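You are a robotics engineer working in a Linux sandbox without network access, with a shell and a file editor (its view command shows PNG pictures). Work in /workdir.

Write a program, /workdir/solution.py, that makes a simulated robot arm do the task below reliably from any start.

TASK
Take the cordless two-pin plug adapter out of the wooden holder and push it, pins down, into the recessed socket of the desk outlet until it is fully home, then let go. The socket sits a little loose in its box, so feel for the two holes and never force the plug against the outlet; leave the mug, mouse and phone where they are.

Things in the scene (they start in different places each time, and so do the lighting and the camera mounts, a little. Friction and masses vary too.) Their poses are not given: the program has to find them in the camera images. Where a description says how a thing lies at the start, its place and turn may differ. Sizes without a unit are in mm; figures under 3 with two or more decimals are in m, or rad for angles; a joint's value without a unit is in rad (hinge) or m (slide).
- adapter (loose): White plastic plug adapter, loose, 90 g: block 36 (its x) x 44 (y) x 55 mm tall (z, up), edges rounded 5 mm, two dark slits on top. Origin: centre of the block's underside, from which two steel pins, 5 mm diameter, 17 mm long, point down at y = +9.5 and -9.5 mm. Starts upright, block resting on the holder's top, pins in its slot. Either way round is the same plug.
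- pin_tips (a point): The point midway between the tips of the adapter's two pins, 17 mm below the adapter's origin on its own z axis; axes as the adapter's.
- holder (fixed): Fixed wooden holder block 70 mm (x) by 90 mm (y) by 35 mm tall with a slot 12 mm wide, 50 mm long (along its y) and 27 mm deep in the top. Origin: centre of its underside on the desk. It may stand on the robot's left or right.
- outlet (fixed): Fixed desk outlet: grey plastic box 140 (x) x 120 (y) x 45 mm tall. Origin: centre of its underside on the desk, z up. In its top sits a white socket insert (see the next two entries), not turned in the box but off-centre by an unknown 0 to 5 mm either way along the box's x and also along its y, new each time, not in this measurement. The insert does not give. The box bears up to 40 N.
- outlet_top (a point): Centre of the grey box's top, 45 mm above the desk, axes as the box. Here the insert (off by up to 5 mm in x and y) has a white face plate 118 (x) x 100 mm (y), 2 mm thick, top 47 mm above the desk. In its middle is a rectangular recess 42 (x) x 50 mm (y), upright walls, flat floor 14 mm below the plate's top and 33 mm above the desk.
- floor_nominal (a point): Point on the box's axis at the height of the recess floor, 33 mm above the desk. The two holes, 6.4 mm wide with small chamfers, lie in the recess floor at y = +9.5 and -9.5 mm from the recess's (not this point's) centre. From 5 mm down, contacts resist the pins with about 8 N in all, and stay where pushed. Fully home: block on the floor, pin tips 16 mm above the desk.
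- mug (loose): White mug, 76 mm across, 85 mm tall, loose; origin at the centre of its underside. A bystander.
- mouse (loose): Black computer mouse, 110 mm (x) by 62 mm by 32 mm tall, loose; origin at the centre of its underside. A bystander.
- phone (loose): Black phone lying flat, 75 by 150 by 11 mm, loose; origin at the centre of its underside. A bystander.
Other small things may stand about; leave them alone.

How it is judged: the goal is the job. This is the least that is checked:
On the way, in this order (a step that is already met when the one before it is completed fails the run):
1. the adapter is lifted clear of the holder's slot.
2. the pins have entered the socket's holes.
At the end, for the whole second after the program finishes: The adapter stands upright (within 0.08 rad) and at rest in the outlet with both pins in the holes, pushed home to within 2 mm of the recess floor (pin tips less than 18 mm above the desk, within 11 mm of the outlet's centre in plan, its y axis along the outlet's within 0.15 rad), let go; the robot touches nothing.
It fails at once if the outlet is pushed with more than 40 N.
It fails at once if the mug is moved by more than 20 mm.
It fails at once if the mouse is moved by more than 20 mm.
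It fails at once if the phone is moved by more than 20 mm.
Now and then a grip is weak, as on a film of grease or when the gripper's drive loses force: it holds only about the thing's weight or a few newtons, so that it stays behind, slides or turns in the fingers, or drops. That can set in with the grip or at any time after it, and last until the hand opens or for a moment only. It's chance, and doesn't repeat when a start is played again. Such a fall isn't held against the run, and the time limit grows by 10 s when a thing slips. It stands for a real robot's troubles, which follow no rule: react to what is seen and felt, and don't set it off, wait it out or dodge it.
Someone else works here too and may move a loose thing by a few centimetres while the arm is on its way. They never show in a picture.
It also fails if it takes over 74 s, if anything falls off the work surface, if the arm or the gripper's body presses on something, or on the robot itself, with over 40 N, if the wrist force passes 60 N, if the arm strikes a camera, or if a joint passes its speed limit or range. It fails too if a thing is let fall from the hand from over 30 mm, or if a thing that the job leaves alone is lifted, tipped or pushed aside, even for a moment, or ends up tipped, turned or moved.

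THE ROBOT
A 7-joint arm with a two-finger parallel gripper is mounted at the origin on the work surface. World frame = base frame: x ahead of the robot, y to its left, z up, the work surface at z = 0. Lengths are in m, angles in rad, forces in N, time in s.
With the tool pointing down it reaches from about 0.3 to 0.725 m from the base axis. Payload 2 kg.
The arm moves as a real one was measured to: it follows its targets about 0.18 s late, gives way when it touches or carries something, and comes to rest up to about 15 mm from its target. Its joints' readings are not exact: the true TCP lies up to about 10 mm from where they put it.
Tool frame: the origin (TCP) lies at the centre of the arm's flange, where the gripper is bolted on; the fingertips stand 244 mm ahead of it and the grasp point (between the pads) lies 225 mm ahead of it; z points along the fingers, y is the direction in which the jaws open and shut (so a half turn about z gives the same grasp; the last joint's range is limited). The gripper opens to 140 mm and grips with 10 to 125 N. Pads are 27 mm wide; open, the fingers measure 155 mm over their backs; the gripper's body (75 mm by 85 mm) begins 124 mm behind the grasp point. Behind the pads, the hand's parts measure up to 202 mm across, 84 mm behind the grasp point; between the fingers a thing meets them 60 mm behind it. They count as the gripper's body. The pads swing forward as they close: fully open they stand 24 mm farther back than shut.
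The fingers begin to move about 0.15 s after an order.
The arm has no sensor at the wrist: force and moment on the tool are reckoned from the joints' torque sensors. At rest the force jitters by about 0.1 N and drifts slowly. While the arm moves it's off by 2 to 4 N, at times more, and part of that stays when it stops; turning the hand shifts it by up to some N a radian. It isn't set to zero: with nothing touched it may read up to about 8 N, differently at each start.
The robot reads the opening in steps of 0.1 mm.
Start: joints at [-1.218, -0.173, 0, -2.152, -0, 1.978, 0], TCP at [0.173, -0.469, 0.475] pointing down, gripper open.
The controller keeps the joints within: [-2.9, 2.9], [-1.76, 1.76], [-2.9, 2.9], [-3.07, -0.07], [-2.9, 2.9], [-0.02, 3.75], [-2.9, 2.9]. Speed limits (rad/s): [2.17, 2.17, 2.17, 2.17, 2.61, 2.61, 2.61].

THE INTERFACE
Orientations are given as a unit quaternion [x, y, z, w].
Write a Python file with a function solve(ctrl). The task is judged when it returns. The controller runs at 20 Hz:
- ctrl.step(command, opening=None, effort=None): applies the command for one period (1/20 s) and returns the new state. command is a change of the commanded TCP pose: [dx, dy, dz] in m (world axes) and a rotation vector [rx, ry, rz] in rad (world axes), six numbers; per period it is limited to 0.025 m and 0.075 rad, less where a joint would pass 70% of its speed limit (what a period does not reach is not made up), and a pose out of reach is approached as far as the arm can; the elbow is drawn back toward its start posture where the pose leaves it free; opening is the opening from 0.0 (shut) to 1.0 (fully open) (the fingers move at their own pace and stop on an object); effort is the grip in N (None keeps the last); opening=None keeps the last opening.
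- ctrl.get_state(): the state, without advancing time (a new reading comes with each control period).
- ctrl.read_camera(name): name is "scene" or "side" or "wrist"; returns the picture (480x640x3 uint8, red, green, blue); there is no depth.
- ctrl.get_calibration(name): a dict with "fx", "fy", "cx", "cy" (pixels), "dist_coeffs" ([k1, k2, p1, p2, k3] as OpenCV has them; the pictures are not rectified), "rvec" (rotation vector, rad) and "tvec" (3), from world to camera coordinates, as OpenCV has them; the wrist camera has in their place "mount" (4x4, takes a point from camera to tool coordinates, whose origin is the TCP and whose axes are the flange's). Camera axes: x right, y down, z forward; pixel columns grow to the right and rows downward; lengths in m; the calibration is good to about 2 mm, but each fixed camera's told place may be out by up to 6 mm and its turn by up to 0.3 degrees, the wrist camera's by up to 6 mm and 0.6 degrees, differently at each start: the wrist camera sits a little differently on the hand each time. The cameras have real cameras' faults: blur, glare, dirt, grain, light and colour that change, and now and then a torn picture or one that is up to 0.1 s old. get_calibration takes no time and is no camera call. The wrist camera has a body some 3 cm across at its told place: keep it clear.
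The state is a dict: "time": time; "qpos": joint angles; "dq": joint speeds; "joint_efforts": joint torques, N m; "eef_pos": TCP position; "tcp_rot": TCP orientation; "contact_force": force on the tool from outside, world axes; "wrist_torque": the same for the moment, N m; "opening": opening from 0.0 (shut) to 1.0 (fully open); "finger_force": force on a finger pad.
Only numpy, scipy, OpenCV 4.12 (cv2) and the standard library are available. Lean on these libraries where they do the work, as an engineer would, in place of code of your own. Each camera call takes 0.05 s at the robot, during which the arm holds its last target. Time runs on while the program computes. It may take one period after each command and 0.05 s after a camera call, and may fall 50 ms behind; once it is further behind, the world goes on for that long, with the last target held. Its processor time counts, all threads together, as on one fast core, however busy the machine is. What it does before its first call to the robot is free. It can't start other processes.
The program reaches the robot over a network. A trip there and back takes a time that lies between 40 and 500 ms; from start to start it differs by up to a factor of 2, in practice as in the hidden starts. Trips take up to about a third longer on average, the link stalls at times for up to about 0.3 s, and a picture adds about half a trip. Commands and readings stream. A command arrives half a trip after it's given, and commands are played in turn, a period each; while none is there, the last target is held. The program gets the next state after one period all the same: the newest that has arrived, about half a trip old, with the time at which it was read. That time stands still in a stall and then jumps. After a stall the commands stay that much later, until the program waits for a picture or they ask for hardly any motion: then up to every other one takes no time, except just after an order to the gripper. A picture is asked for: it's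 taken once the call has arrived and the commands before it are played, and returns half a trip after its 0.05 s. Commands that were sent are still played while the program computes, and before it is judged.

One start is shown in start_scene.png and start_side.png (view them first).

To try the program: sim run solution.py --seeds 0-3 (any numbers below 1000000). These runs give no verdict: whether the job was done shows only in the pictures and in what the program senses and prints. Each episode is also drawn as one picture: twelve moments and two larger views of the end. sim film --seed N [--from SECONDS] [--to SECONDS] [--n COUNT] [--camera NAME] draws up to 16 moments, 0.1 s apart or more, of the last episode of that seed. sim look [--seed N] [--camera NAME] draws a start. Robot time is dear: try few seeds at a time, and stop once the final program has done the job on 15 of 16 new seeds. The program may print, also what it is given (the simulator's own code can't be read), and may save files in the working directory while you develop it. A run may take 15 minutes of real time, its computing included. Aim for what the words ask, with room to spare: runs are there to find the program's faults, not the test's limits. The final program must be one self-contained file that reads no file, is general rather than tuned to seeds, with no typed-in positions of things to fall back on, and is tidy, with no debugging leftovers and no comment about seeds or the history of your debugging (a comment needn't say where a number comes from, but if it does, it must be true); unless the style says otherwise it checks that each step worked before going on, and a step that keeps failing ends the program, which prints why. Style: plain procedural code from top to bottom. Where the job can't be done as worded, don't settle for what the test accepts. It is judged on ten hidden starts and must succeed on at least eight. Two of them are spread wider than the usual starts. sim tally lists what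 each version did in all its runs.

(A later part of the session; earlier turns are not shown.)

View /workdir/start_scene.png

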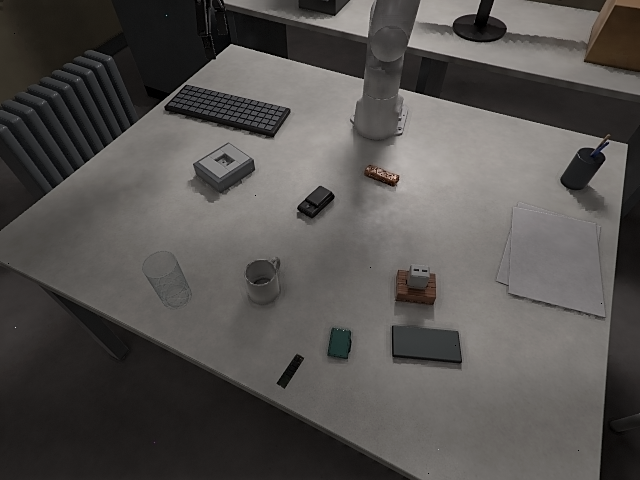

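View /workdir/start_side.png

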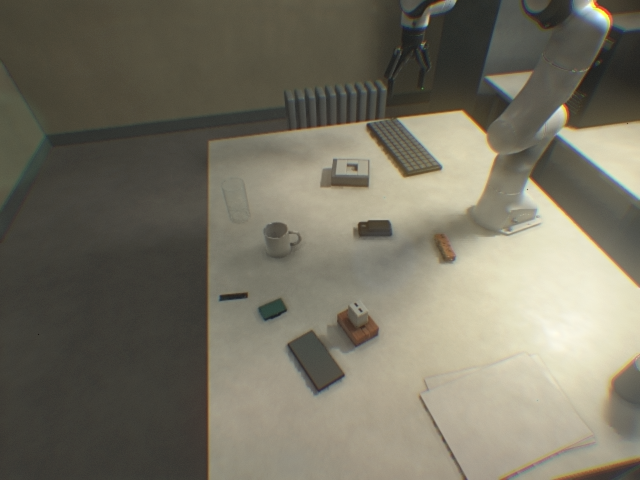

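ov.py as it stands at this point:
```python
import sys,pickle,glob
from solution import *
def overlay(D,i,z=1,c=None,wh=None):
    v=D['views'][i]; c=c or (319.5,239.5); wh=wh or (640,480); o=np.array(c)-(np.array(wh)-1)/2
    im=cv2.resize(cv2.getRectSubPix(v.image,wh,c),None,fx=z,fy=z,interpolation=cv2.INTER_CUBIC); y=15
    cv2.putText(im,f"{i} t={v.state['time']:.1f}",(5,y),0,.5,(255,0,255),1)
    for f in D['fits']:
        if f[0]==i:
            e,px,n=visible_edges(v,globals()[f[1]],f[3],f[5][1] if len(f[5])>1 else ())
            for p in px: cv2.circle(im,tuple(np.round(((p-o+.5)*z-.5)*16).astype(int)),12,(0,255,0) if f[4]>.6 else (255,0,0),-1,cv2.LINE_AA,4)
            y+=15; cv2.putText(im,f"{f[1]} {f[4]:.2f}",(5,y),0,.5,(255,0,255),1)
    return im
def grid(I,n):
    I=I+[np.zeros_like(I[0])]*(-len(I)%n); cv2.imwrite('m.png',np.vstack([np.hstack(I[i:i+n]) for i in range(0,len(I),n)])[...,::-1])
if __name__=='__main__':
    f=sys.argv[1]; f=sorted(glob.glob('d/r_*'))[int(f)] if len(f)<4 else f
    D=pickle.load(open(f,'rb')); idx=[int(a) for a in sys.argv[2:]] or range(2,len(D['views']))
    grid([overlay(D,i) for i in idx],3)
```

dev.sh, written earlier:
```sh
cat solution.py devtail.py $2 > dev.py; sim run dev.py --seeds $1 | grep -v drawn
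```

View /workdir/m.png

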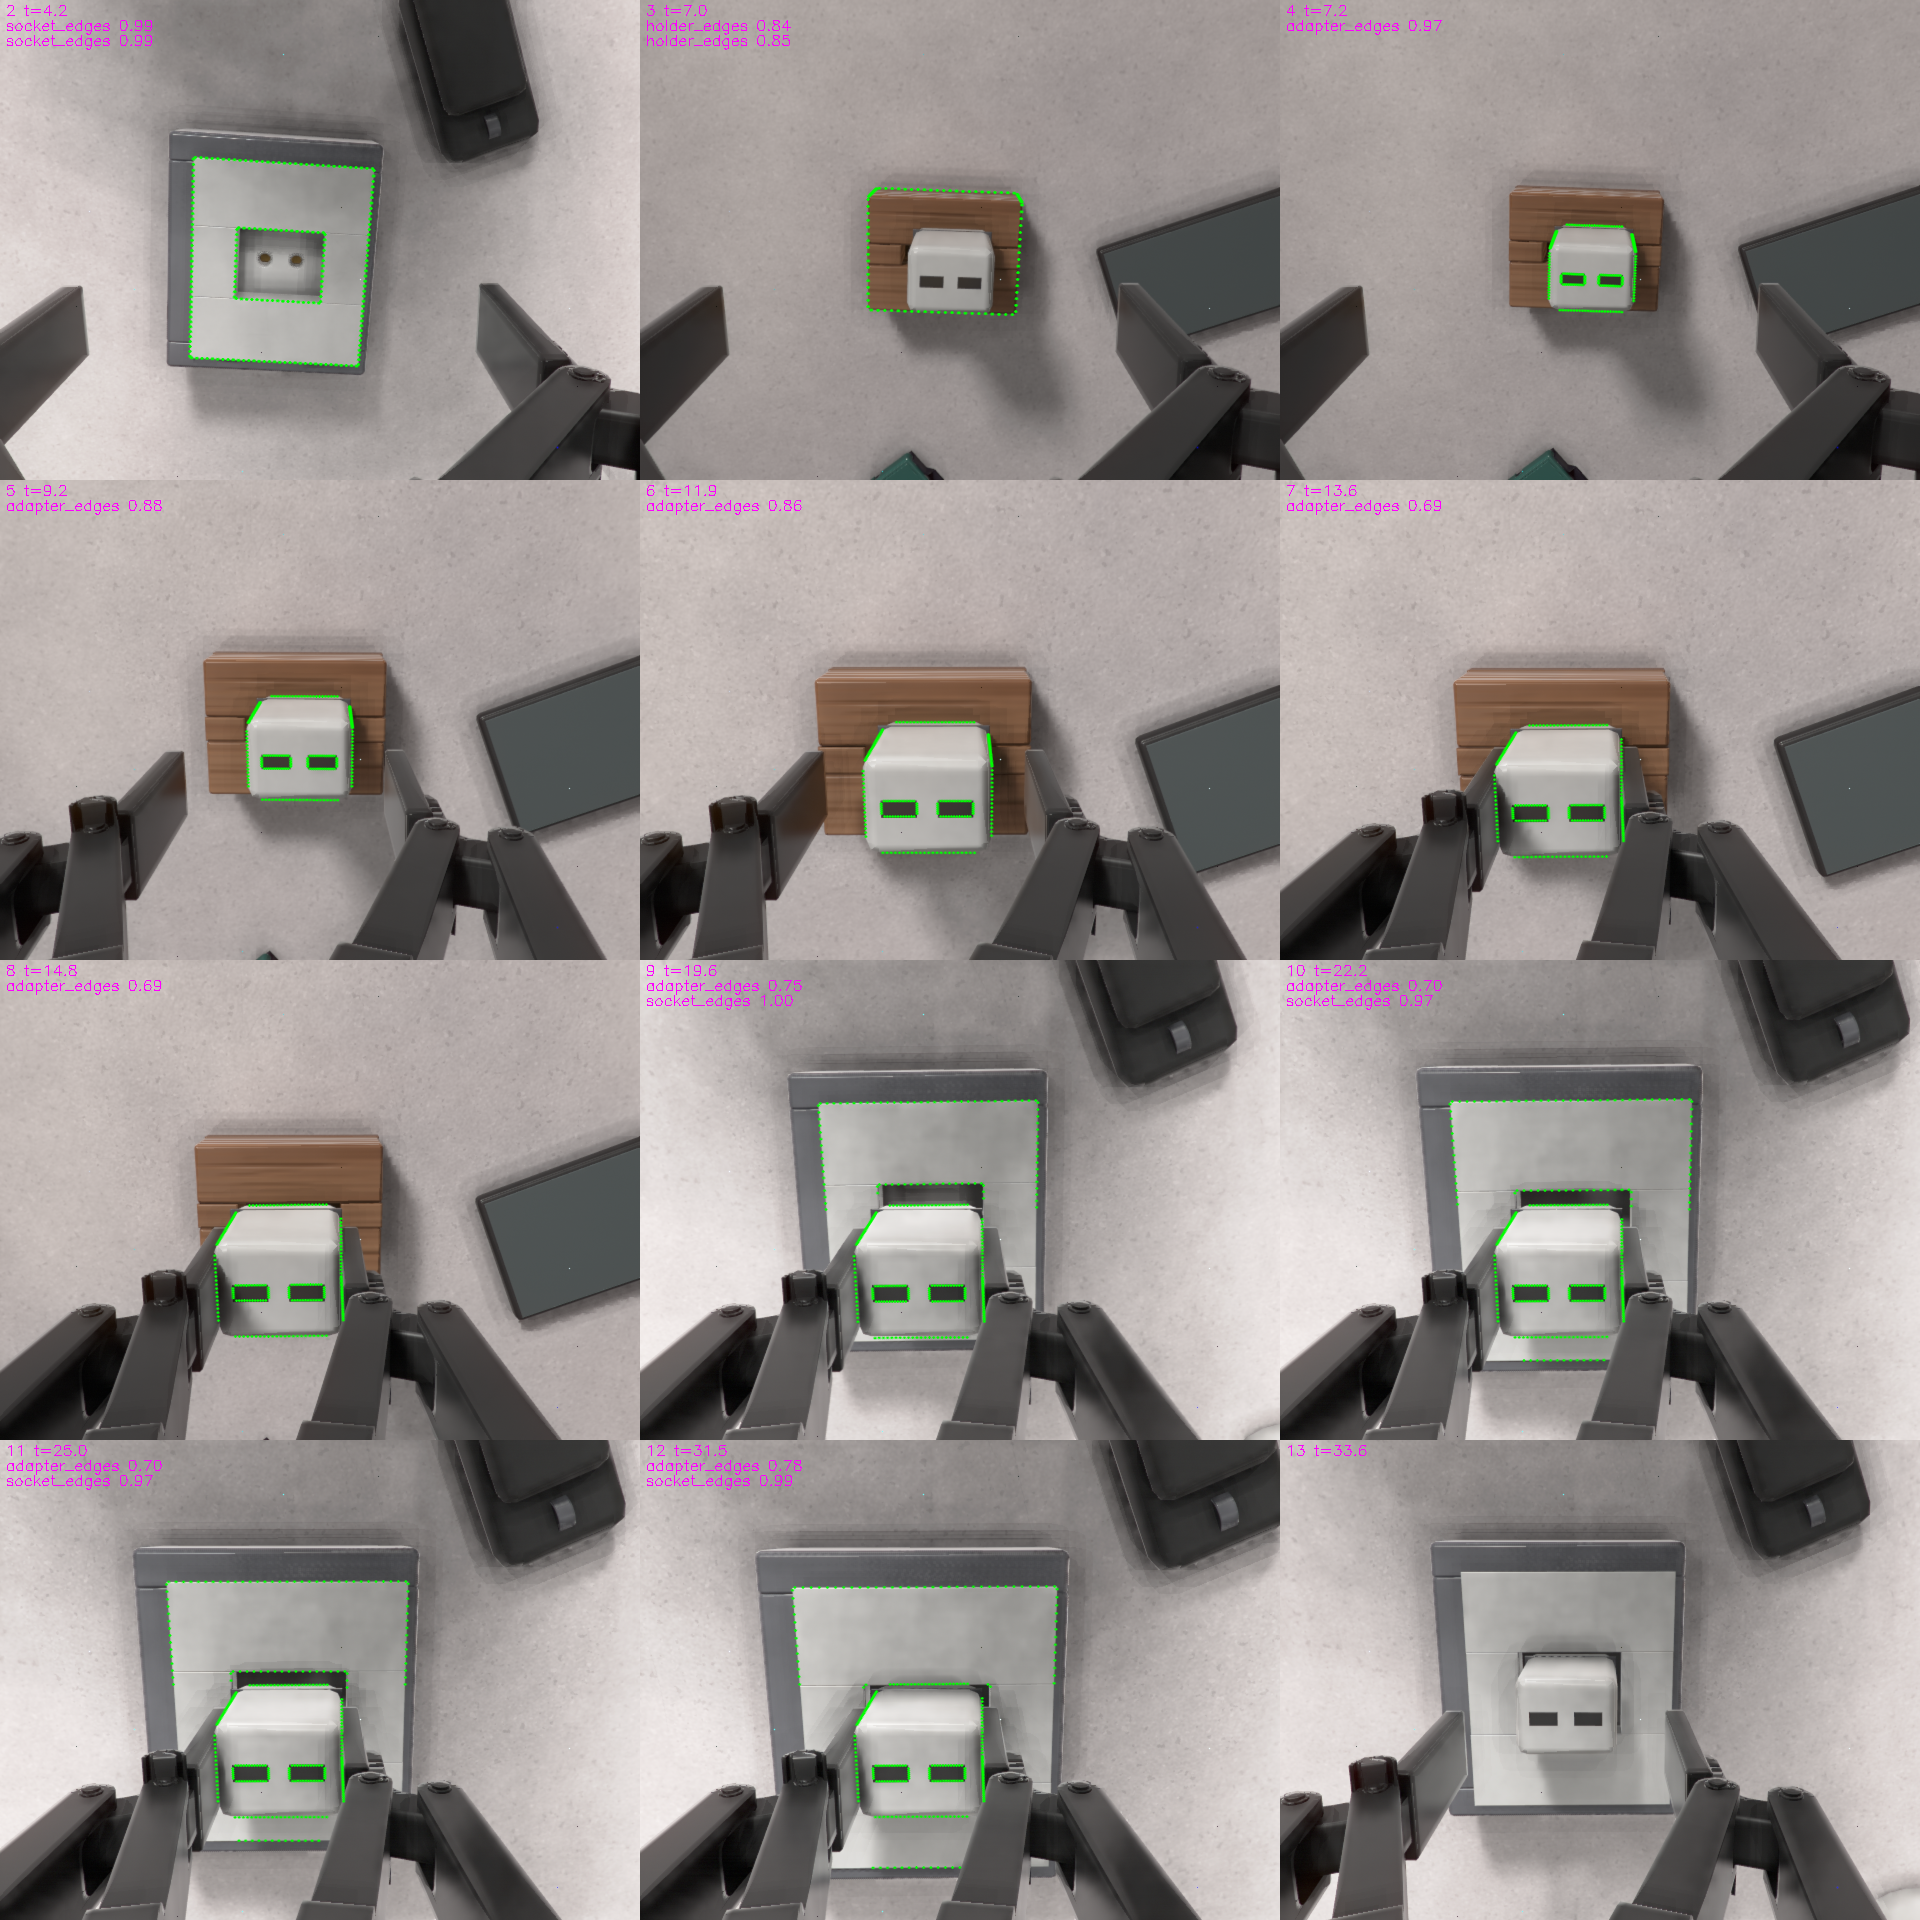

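```bash
cd /workdir; python3 - <<'E'
from ov import *
D=pickle.load(open(sorted(glob.glob('d/r_*'))[-1],'rb'))
grid([overlay(D,i,5,(288,310),(180,180)) for i in(6,8,11,12)],2)
E
```

View /workdir/m.png

```bash
cd /workdir; sh dev.sh 5-8 | grep -v '^    [0-9.]* \[.*\] \[' 
```

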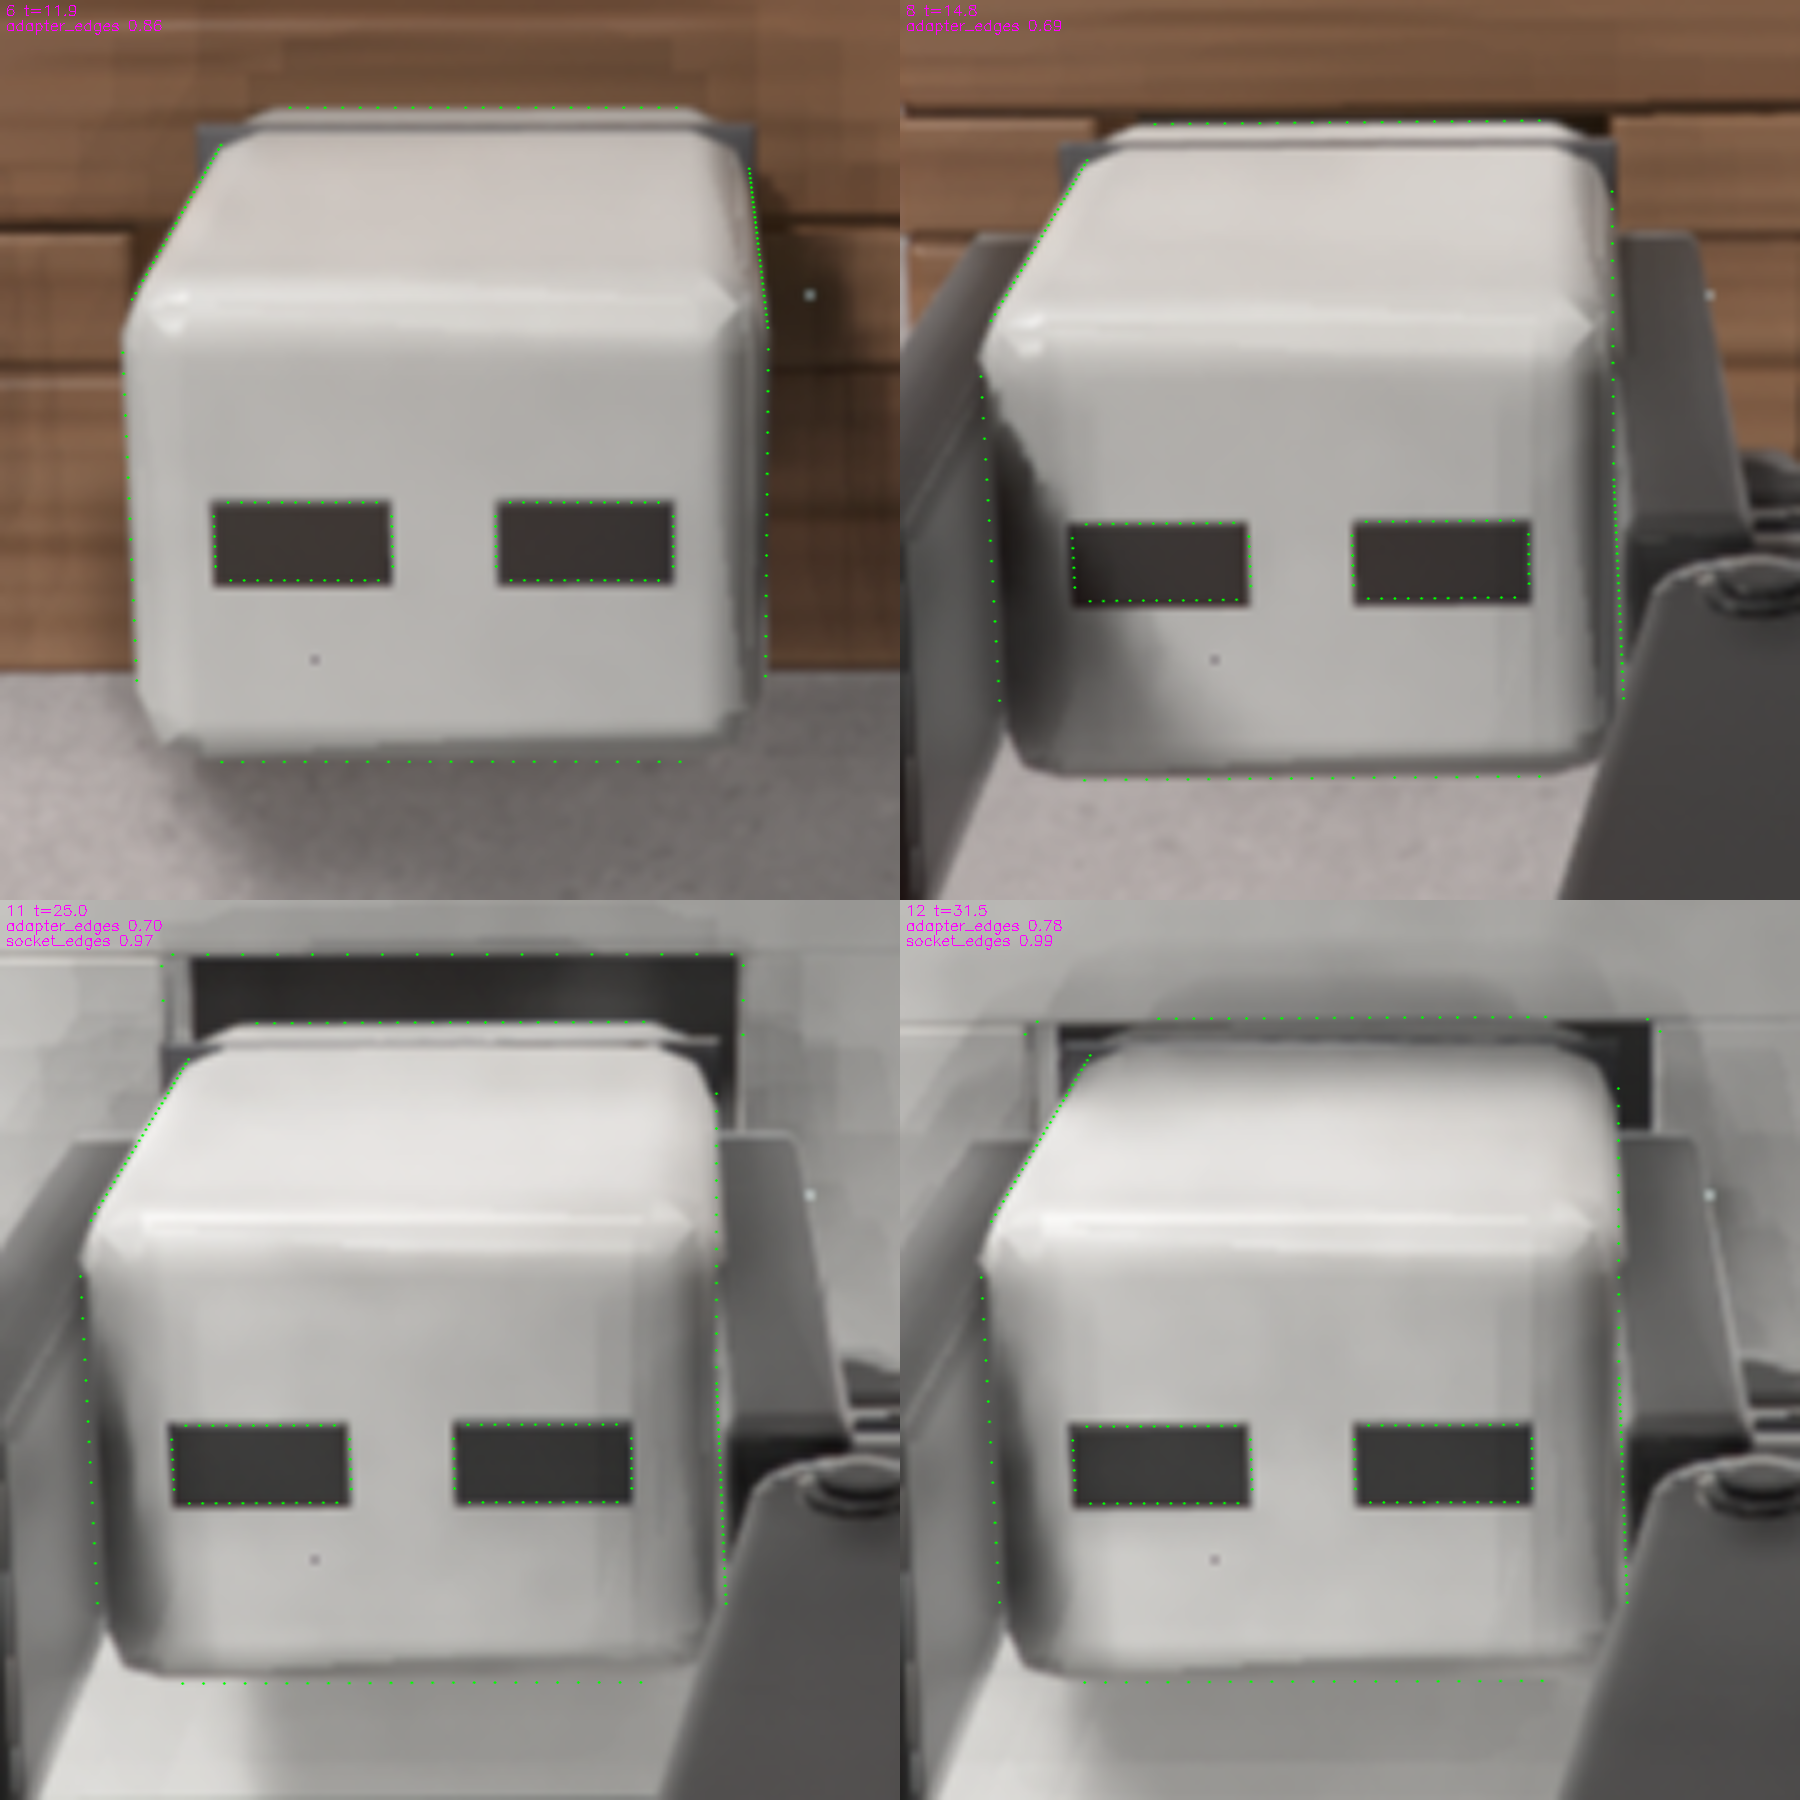

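```text
seed 5: ran (39.02 s, 1.43 s of it while the program computed)
  peaks (forces smoothed over 0.04 s; joint_speed as a share of its limit): {'wrist_N': 16.07, 'joint_speed': 0.31}
  printed:
    d/r_1799216179.60.pk
    width 0.0417
    held [   1.67   -1.34  272.19 -178.94   -0.42    0.16]
    held [   1.14   -1.35  270.19 -179.16   -0.27    0.15]
    held [  2.44   0.56 270.16 179.26   1.     1.03]
    socket [500.8  189.36  34.68   0.18  -1.49 -26.31]
    21.8083 [ 2.83 -4.45 27.92]
    held [  1.25   0.21 270.75 179.69  -0.47   0.74]
    socket [499.88 190.31  34.56   0.17  -1.27 -26.24]
    25.8583 [ 0.6  -0.79  4.4 ]
    held [  1.2    0.17 270.87 179.74  -0.62   0.62]
    socket [500.05 190.24  34.6    0.31  -1.27 -26.27]
    28.65 [-0.26 -0.13  3.59]
    [-0.23 -0.15  3.57] [-1.64 -3.48 -0.24]
    [-0.25 -0.11  3.57] [-1.26 -3.72 -0.08]
    [-0.3   0.14  3.48] [-0.82 -3.4   0.4 ]
    [-0.12 -0.15  3.28] [-1.03 -3.73 -1.1 ]
    [ 0.79 -0.88  2.93] [-1.4  -4.69 -0.7 ]
    [-0.53 -0.07  1.72] [-2.96 -5.3  -0.55]
    [-1.17 -0.45  0.48] [-1.19 -4.86 -0.39]
    [ 0.41 -0.91 -0.73] [-0.18 -4.05  0.07]
    [-0.08 -0.17 -1.01] [-0.17 -4.43 -1.54]
    [-0.54  0.74 -1.38] [-0.28 -2.73 -1.1 ]
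    [ 0.86  0.15 -3.24] [ 0.65 -3.95 -0.83]
    [-0.08 -0.51 -4.07] [-0.55 -4.53 -0.7 ]
    [-0.52  0.38 -4.39] [-0.84 -4.15 -0.71]
    [ 0.5   0.04 -5.08] [ 0.33 -3.89 -2.96]
    [ 0.29  0.24 -5.07] [-0.65 -4.48 -1.67]
    [-0.16  0.67 -5.06] [-1.18 -4.08 -0.86]
    [ 0.42  0.13 -5.06] [-0.65 -3.99 -2.17]
    push
    held [  1.43   0.15 270.64 179.76  -0.31   0.61]
    [  1.15  -1.08 -22.29]
    shares 2s0.96 2s0.96 3h0.95 3h0.95 4a0.97 5a0.83 6a0.82 7a0.71 8a0.78 9a0.80 9s1.00 10a0.80 10s0.99 11a0.82 11s1.00 12a0.81 12s1.00
seed 6: ran (34.97 s, 1.51 s of it while the program computed)
  peaks (forces smoothed over 0.04 s; joint_speed as a share of its limit): {'wrist_N': 17.48, 'joint_speed': 0.19}
  printed:
    d/r_1799216179.46.pk
    width 0.041100000000000005
    held [ -0.27  -0.43 268.02 179.61  -0.28  -0.28]
    held [ -0.25  -0.3  268.49 179.54  -0.46  -0.31]
    held [ -0.14  -0.43 268.27 179.57  -0.24  -0.37]
    socket [ 576.18 -182.42   41.73   -0.77   -0.61   -9.69]
    19.3917 [ 1.3  -2.26 27.55]
    held [ -0.38  -0.59 268.15 179.71  -0.4   -0.34]
    socket [ 576.18 -181.99   41.87   -0.87   -0.65   -9.62]
    22.7583 [0.4  2.59 5.04]
    held [ -0.45  -0.71 267.97 179.83  -0.4   -0.37]
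    socket [ 576.3  -181.73   41.86   -0.92   -0.69   -9.61]
    24.8083 [0.16 2.28 3.92]
    [0.13 2.13 3.9 ] [-4.5   2.73  0.56]
    [0.15 2.04 3.92] [-4.38  3.7   0.63]
    [0.39 0.19 3.49] [-4.19  3.51 -0.63]
    [0.44 0.3  3.29] [-3.52  4.39 -1.51]
    [0.36 0.31 3.08] [-2.93  3.9  -0.87]
    [-0.16  0.25  1.74] [-5.17  3.2   0.01]
    [-0.38  0.32  1.28] [-4.83  2.49 -0.72]
    [-1.33  0.47 -0.65] [-3.99  3.5  -0.52]
    [-0.7   0.33 -1.25] [-4.2   2.79  0.33]
    [ 0.37  0.17 -2.06] [-4.78  3.3   0.09]
    [ 0.3   0.15 -2.72] [-4.3   4.09  0.06]
    [-0.    0.19 -3.  ] [-4.88  4.5   0.48]
    [ 0.4   0.03 -4.4 ] [-4.44  3.21 -0.64]
    [ 0.22  0.24 -5.64] [-3.67  2.49 -0.79]
    [ 0.23  0.39 -5.64] [-3.63  2.61  0.71]
    [ 0.19  0.07 -5.65] [-3.25  3.34  0.6 ]
    [ 0.21  0.28 -5.66] [-3.58  3.55  0.53]
    push
    held [ -0.47  -0.54 268.11 179.66  -0.6   -0.49]
    [  0.08  -0.01 -19.93]
    shares 2s1.00 2s1.00 3h0.86 3h0.86 4a0.97 5a0.87 6a0.86 7a0.75 8a0.75 9a0.67 9s0.99 10a0.67 10s1.00 11a0.69 11s0.99 12a0.70 12s1.00
seed 7: ran (19.02 s, 1.17 s of it while the program computed)
  peaks (forces smoothed over 0.04 s; joint_speed as a share of its limit): {'wrist_N': 9.67, 'joint_speed': 0.27}
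  printed:
    d/r_1799216179.86.pk
    width 0.0415
    held [   0.39    2.42  267.28 -179.87    0.07    0.47]
    held None
    Traceback (most recent call last):
      File "/workdir/dev.py", line 607, in solve
        try: _solve(_C(ctrl))
             ~~~~~~^^^^^^^^^^
      File "/workdir/dev.py", line 561, in solve
        move(arm, above(flange(arm.state) @ held))
                        ~~~~~~~~~~~~~~~~~~^~~~~~
    ValueError: matmul: Input operand 1 does not have enough dimensions (has 0, gufunc core with signature (n?,k),(k,m?)->(n?,m?) requires 1)
    
    shares 2s0.96 2s0.96 3h0.96 3h0.96 4a0.88 5a0.94 6a0.76 7a0.76 8a0.31 9a0.33 10a0.30
seed 8: ran (33.33 s, 1.74 s of it while the program computed)
  peaks (forces smoothed over 0.04 s; joint_speed as a share of its limit): {'wrist_N': 20.22, 'joint_speed': 0.19}
  printed:
    d/r_1799216179.46.pk
    width 0.041400000000000006
    held [  -2.41    2.1   265.8  -179.44    0.05    0.69]
    held [  -2.19    2.17  266.74 -179.43   -0.07    0.67]
    held [  -2.35    2.26  266.06 -179.66   -0.13    0.13]
    socket [ 536.58 -226.71   38.84   -0.16   -0.77   -7.55]
    18.0917 [ 0.68 -1.5  27.86]
    held [  -2.34    2.18  266.45 -179.52   -0.11    0.78]
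    socket [ 536.47 -226.58   38.61   -0.07   -0.52   -7.51]
    20.9 [0.66 1.5  4.37]
    held [  -2.38    2.14  266.29 -179.49   -0.11    0.78]
    socket [ 536.5  -226.55   38.55   -0.03   -0.42   -7.51]
    23.1833 [0.57 2.57 4.22]
    [0.61 2.72 4.2 ] [ 3.92 -0.04  0.03]
    [0.46 2.36 4.19] [3.53 0.38 0.13]
    [-0.1   0.73  3.71] [ 3.42 -0.26 -0.14]
    [-0.63  0.94  2.62] [ 4.62 -1.3  -0.8 ]
    [-0.74  0.81  2.47] [ 3.98 -0.47 -0.65]
    [-0.96  0.06  1.79] [ 3.61 -0.1  -1.13]
    [-0.8   0.13  0.05] [4.78 0.   0.15]
    [-0.82  0.45 -0.3 ] [ 5.1  -0.43  0.93]
    [-0.32 -0.27 -0.91] [ 4.15 -0.61  0.55]
    [ 0.09  0.09 -2.52] [ 5.14  0.3  -0.67]
    [-0.36  0.47 -2.92] [ 5.76  0.63 -0.23]
    [ 0.22 -0.35 -4.04] [5.15 0.29 0.47]
    [-0.15  0.62 -5.02] [ 3.73 -0.99 -0.59]
    [-0.24  0.   -5.01] [ 3.96 -0.19 -0.51]
    [ 0.3  -0.03 -4.92] [ 3.88 -0.73 -0.5 ]
    [ 0.44  0.45 -4.91] [ 3.47  0.05 -1.27]
    [ 0.2  -0.41 -4.91] [4.08 0.35 0.74]
    push
    held [  -2.61    2.04  266.02 -179.44   -0.26    1.02]
    [ -0.4    0.17 -18.08]
    shares 2s0.97 2s0.98 3h0.77 3h0.77 4a0.93 5a0.91 6a0.89 7a0.75 8a0.78 9a0.71 9s1.00 10a0.75 10s1.00 11a0.75 11s1.00 12a0.69 12s0.97
4 run
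```

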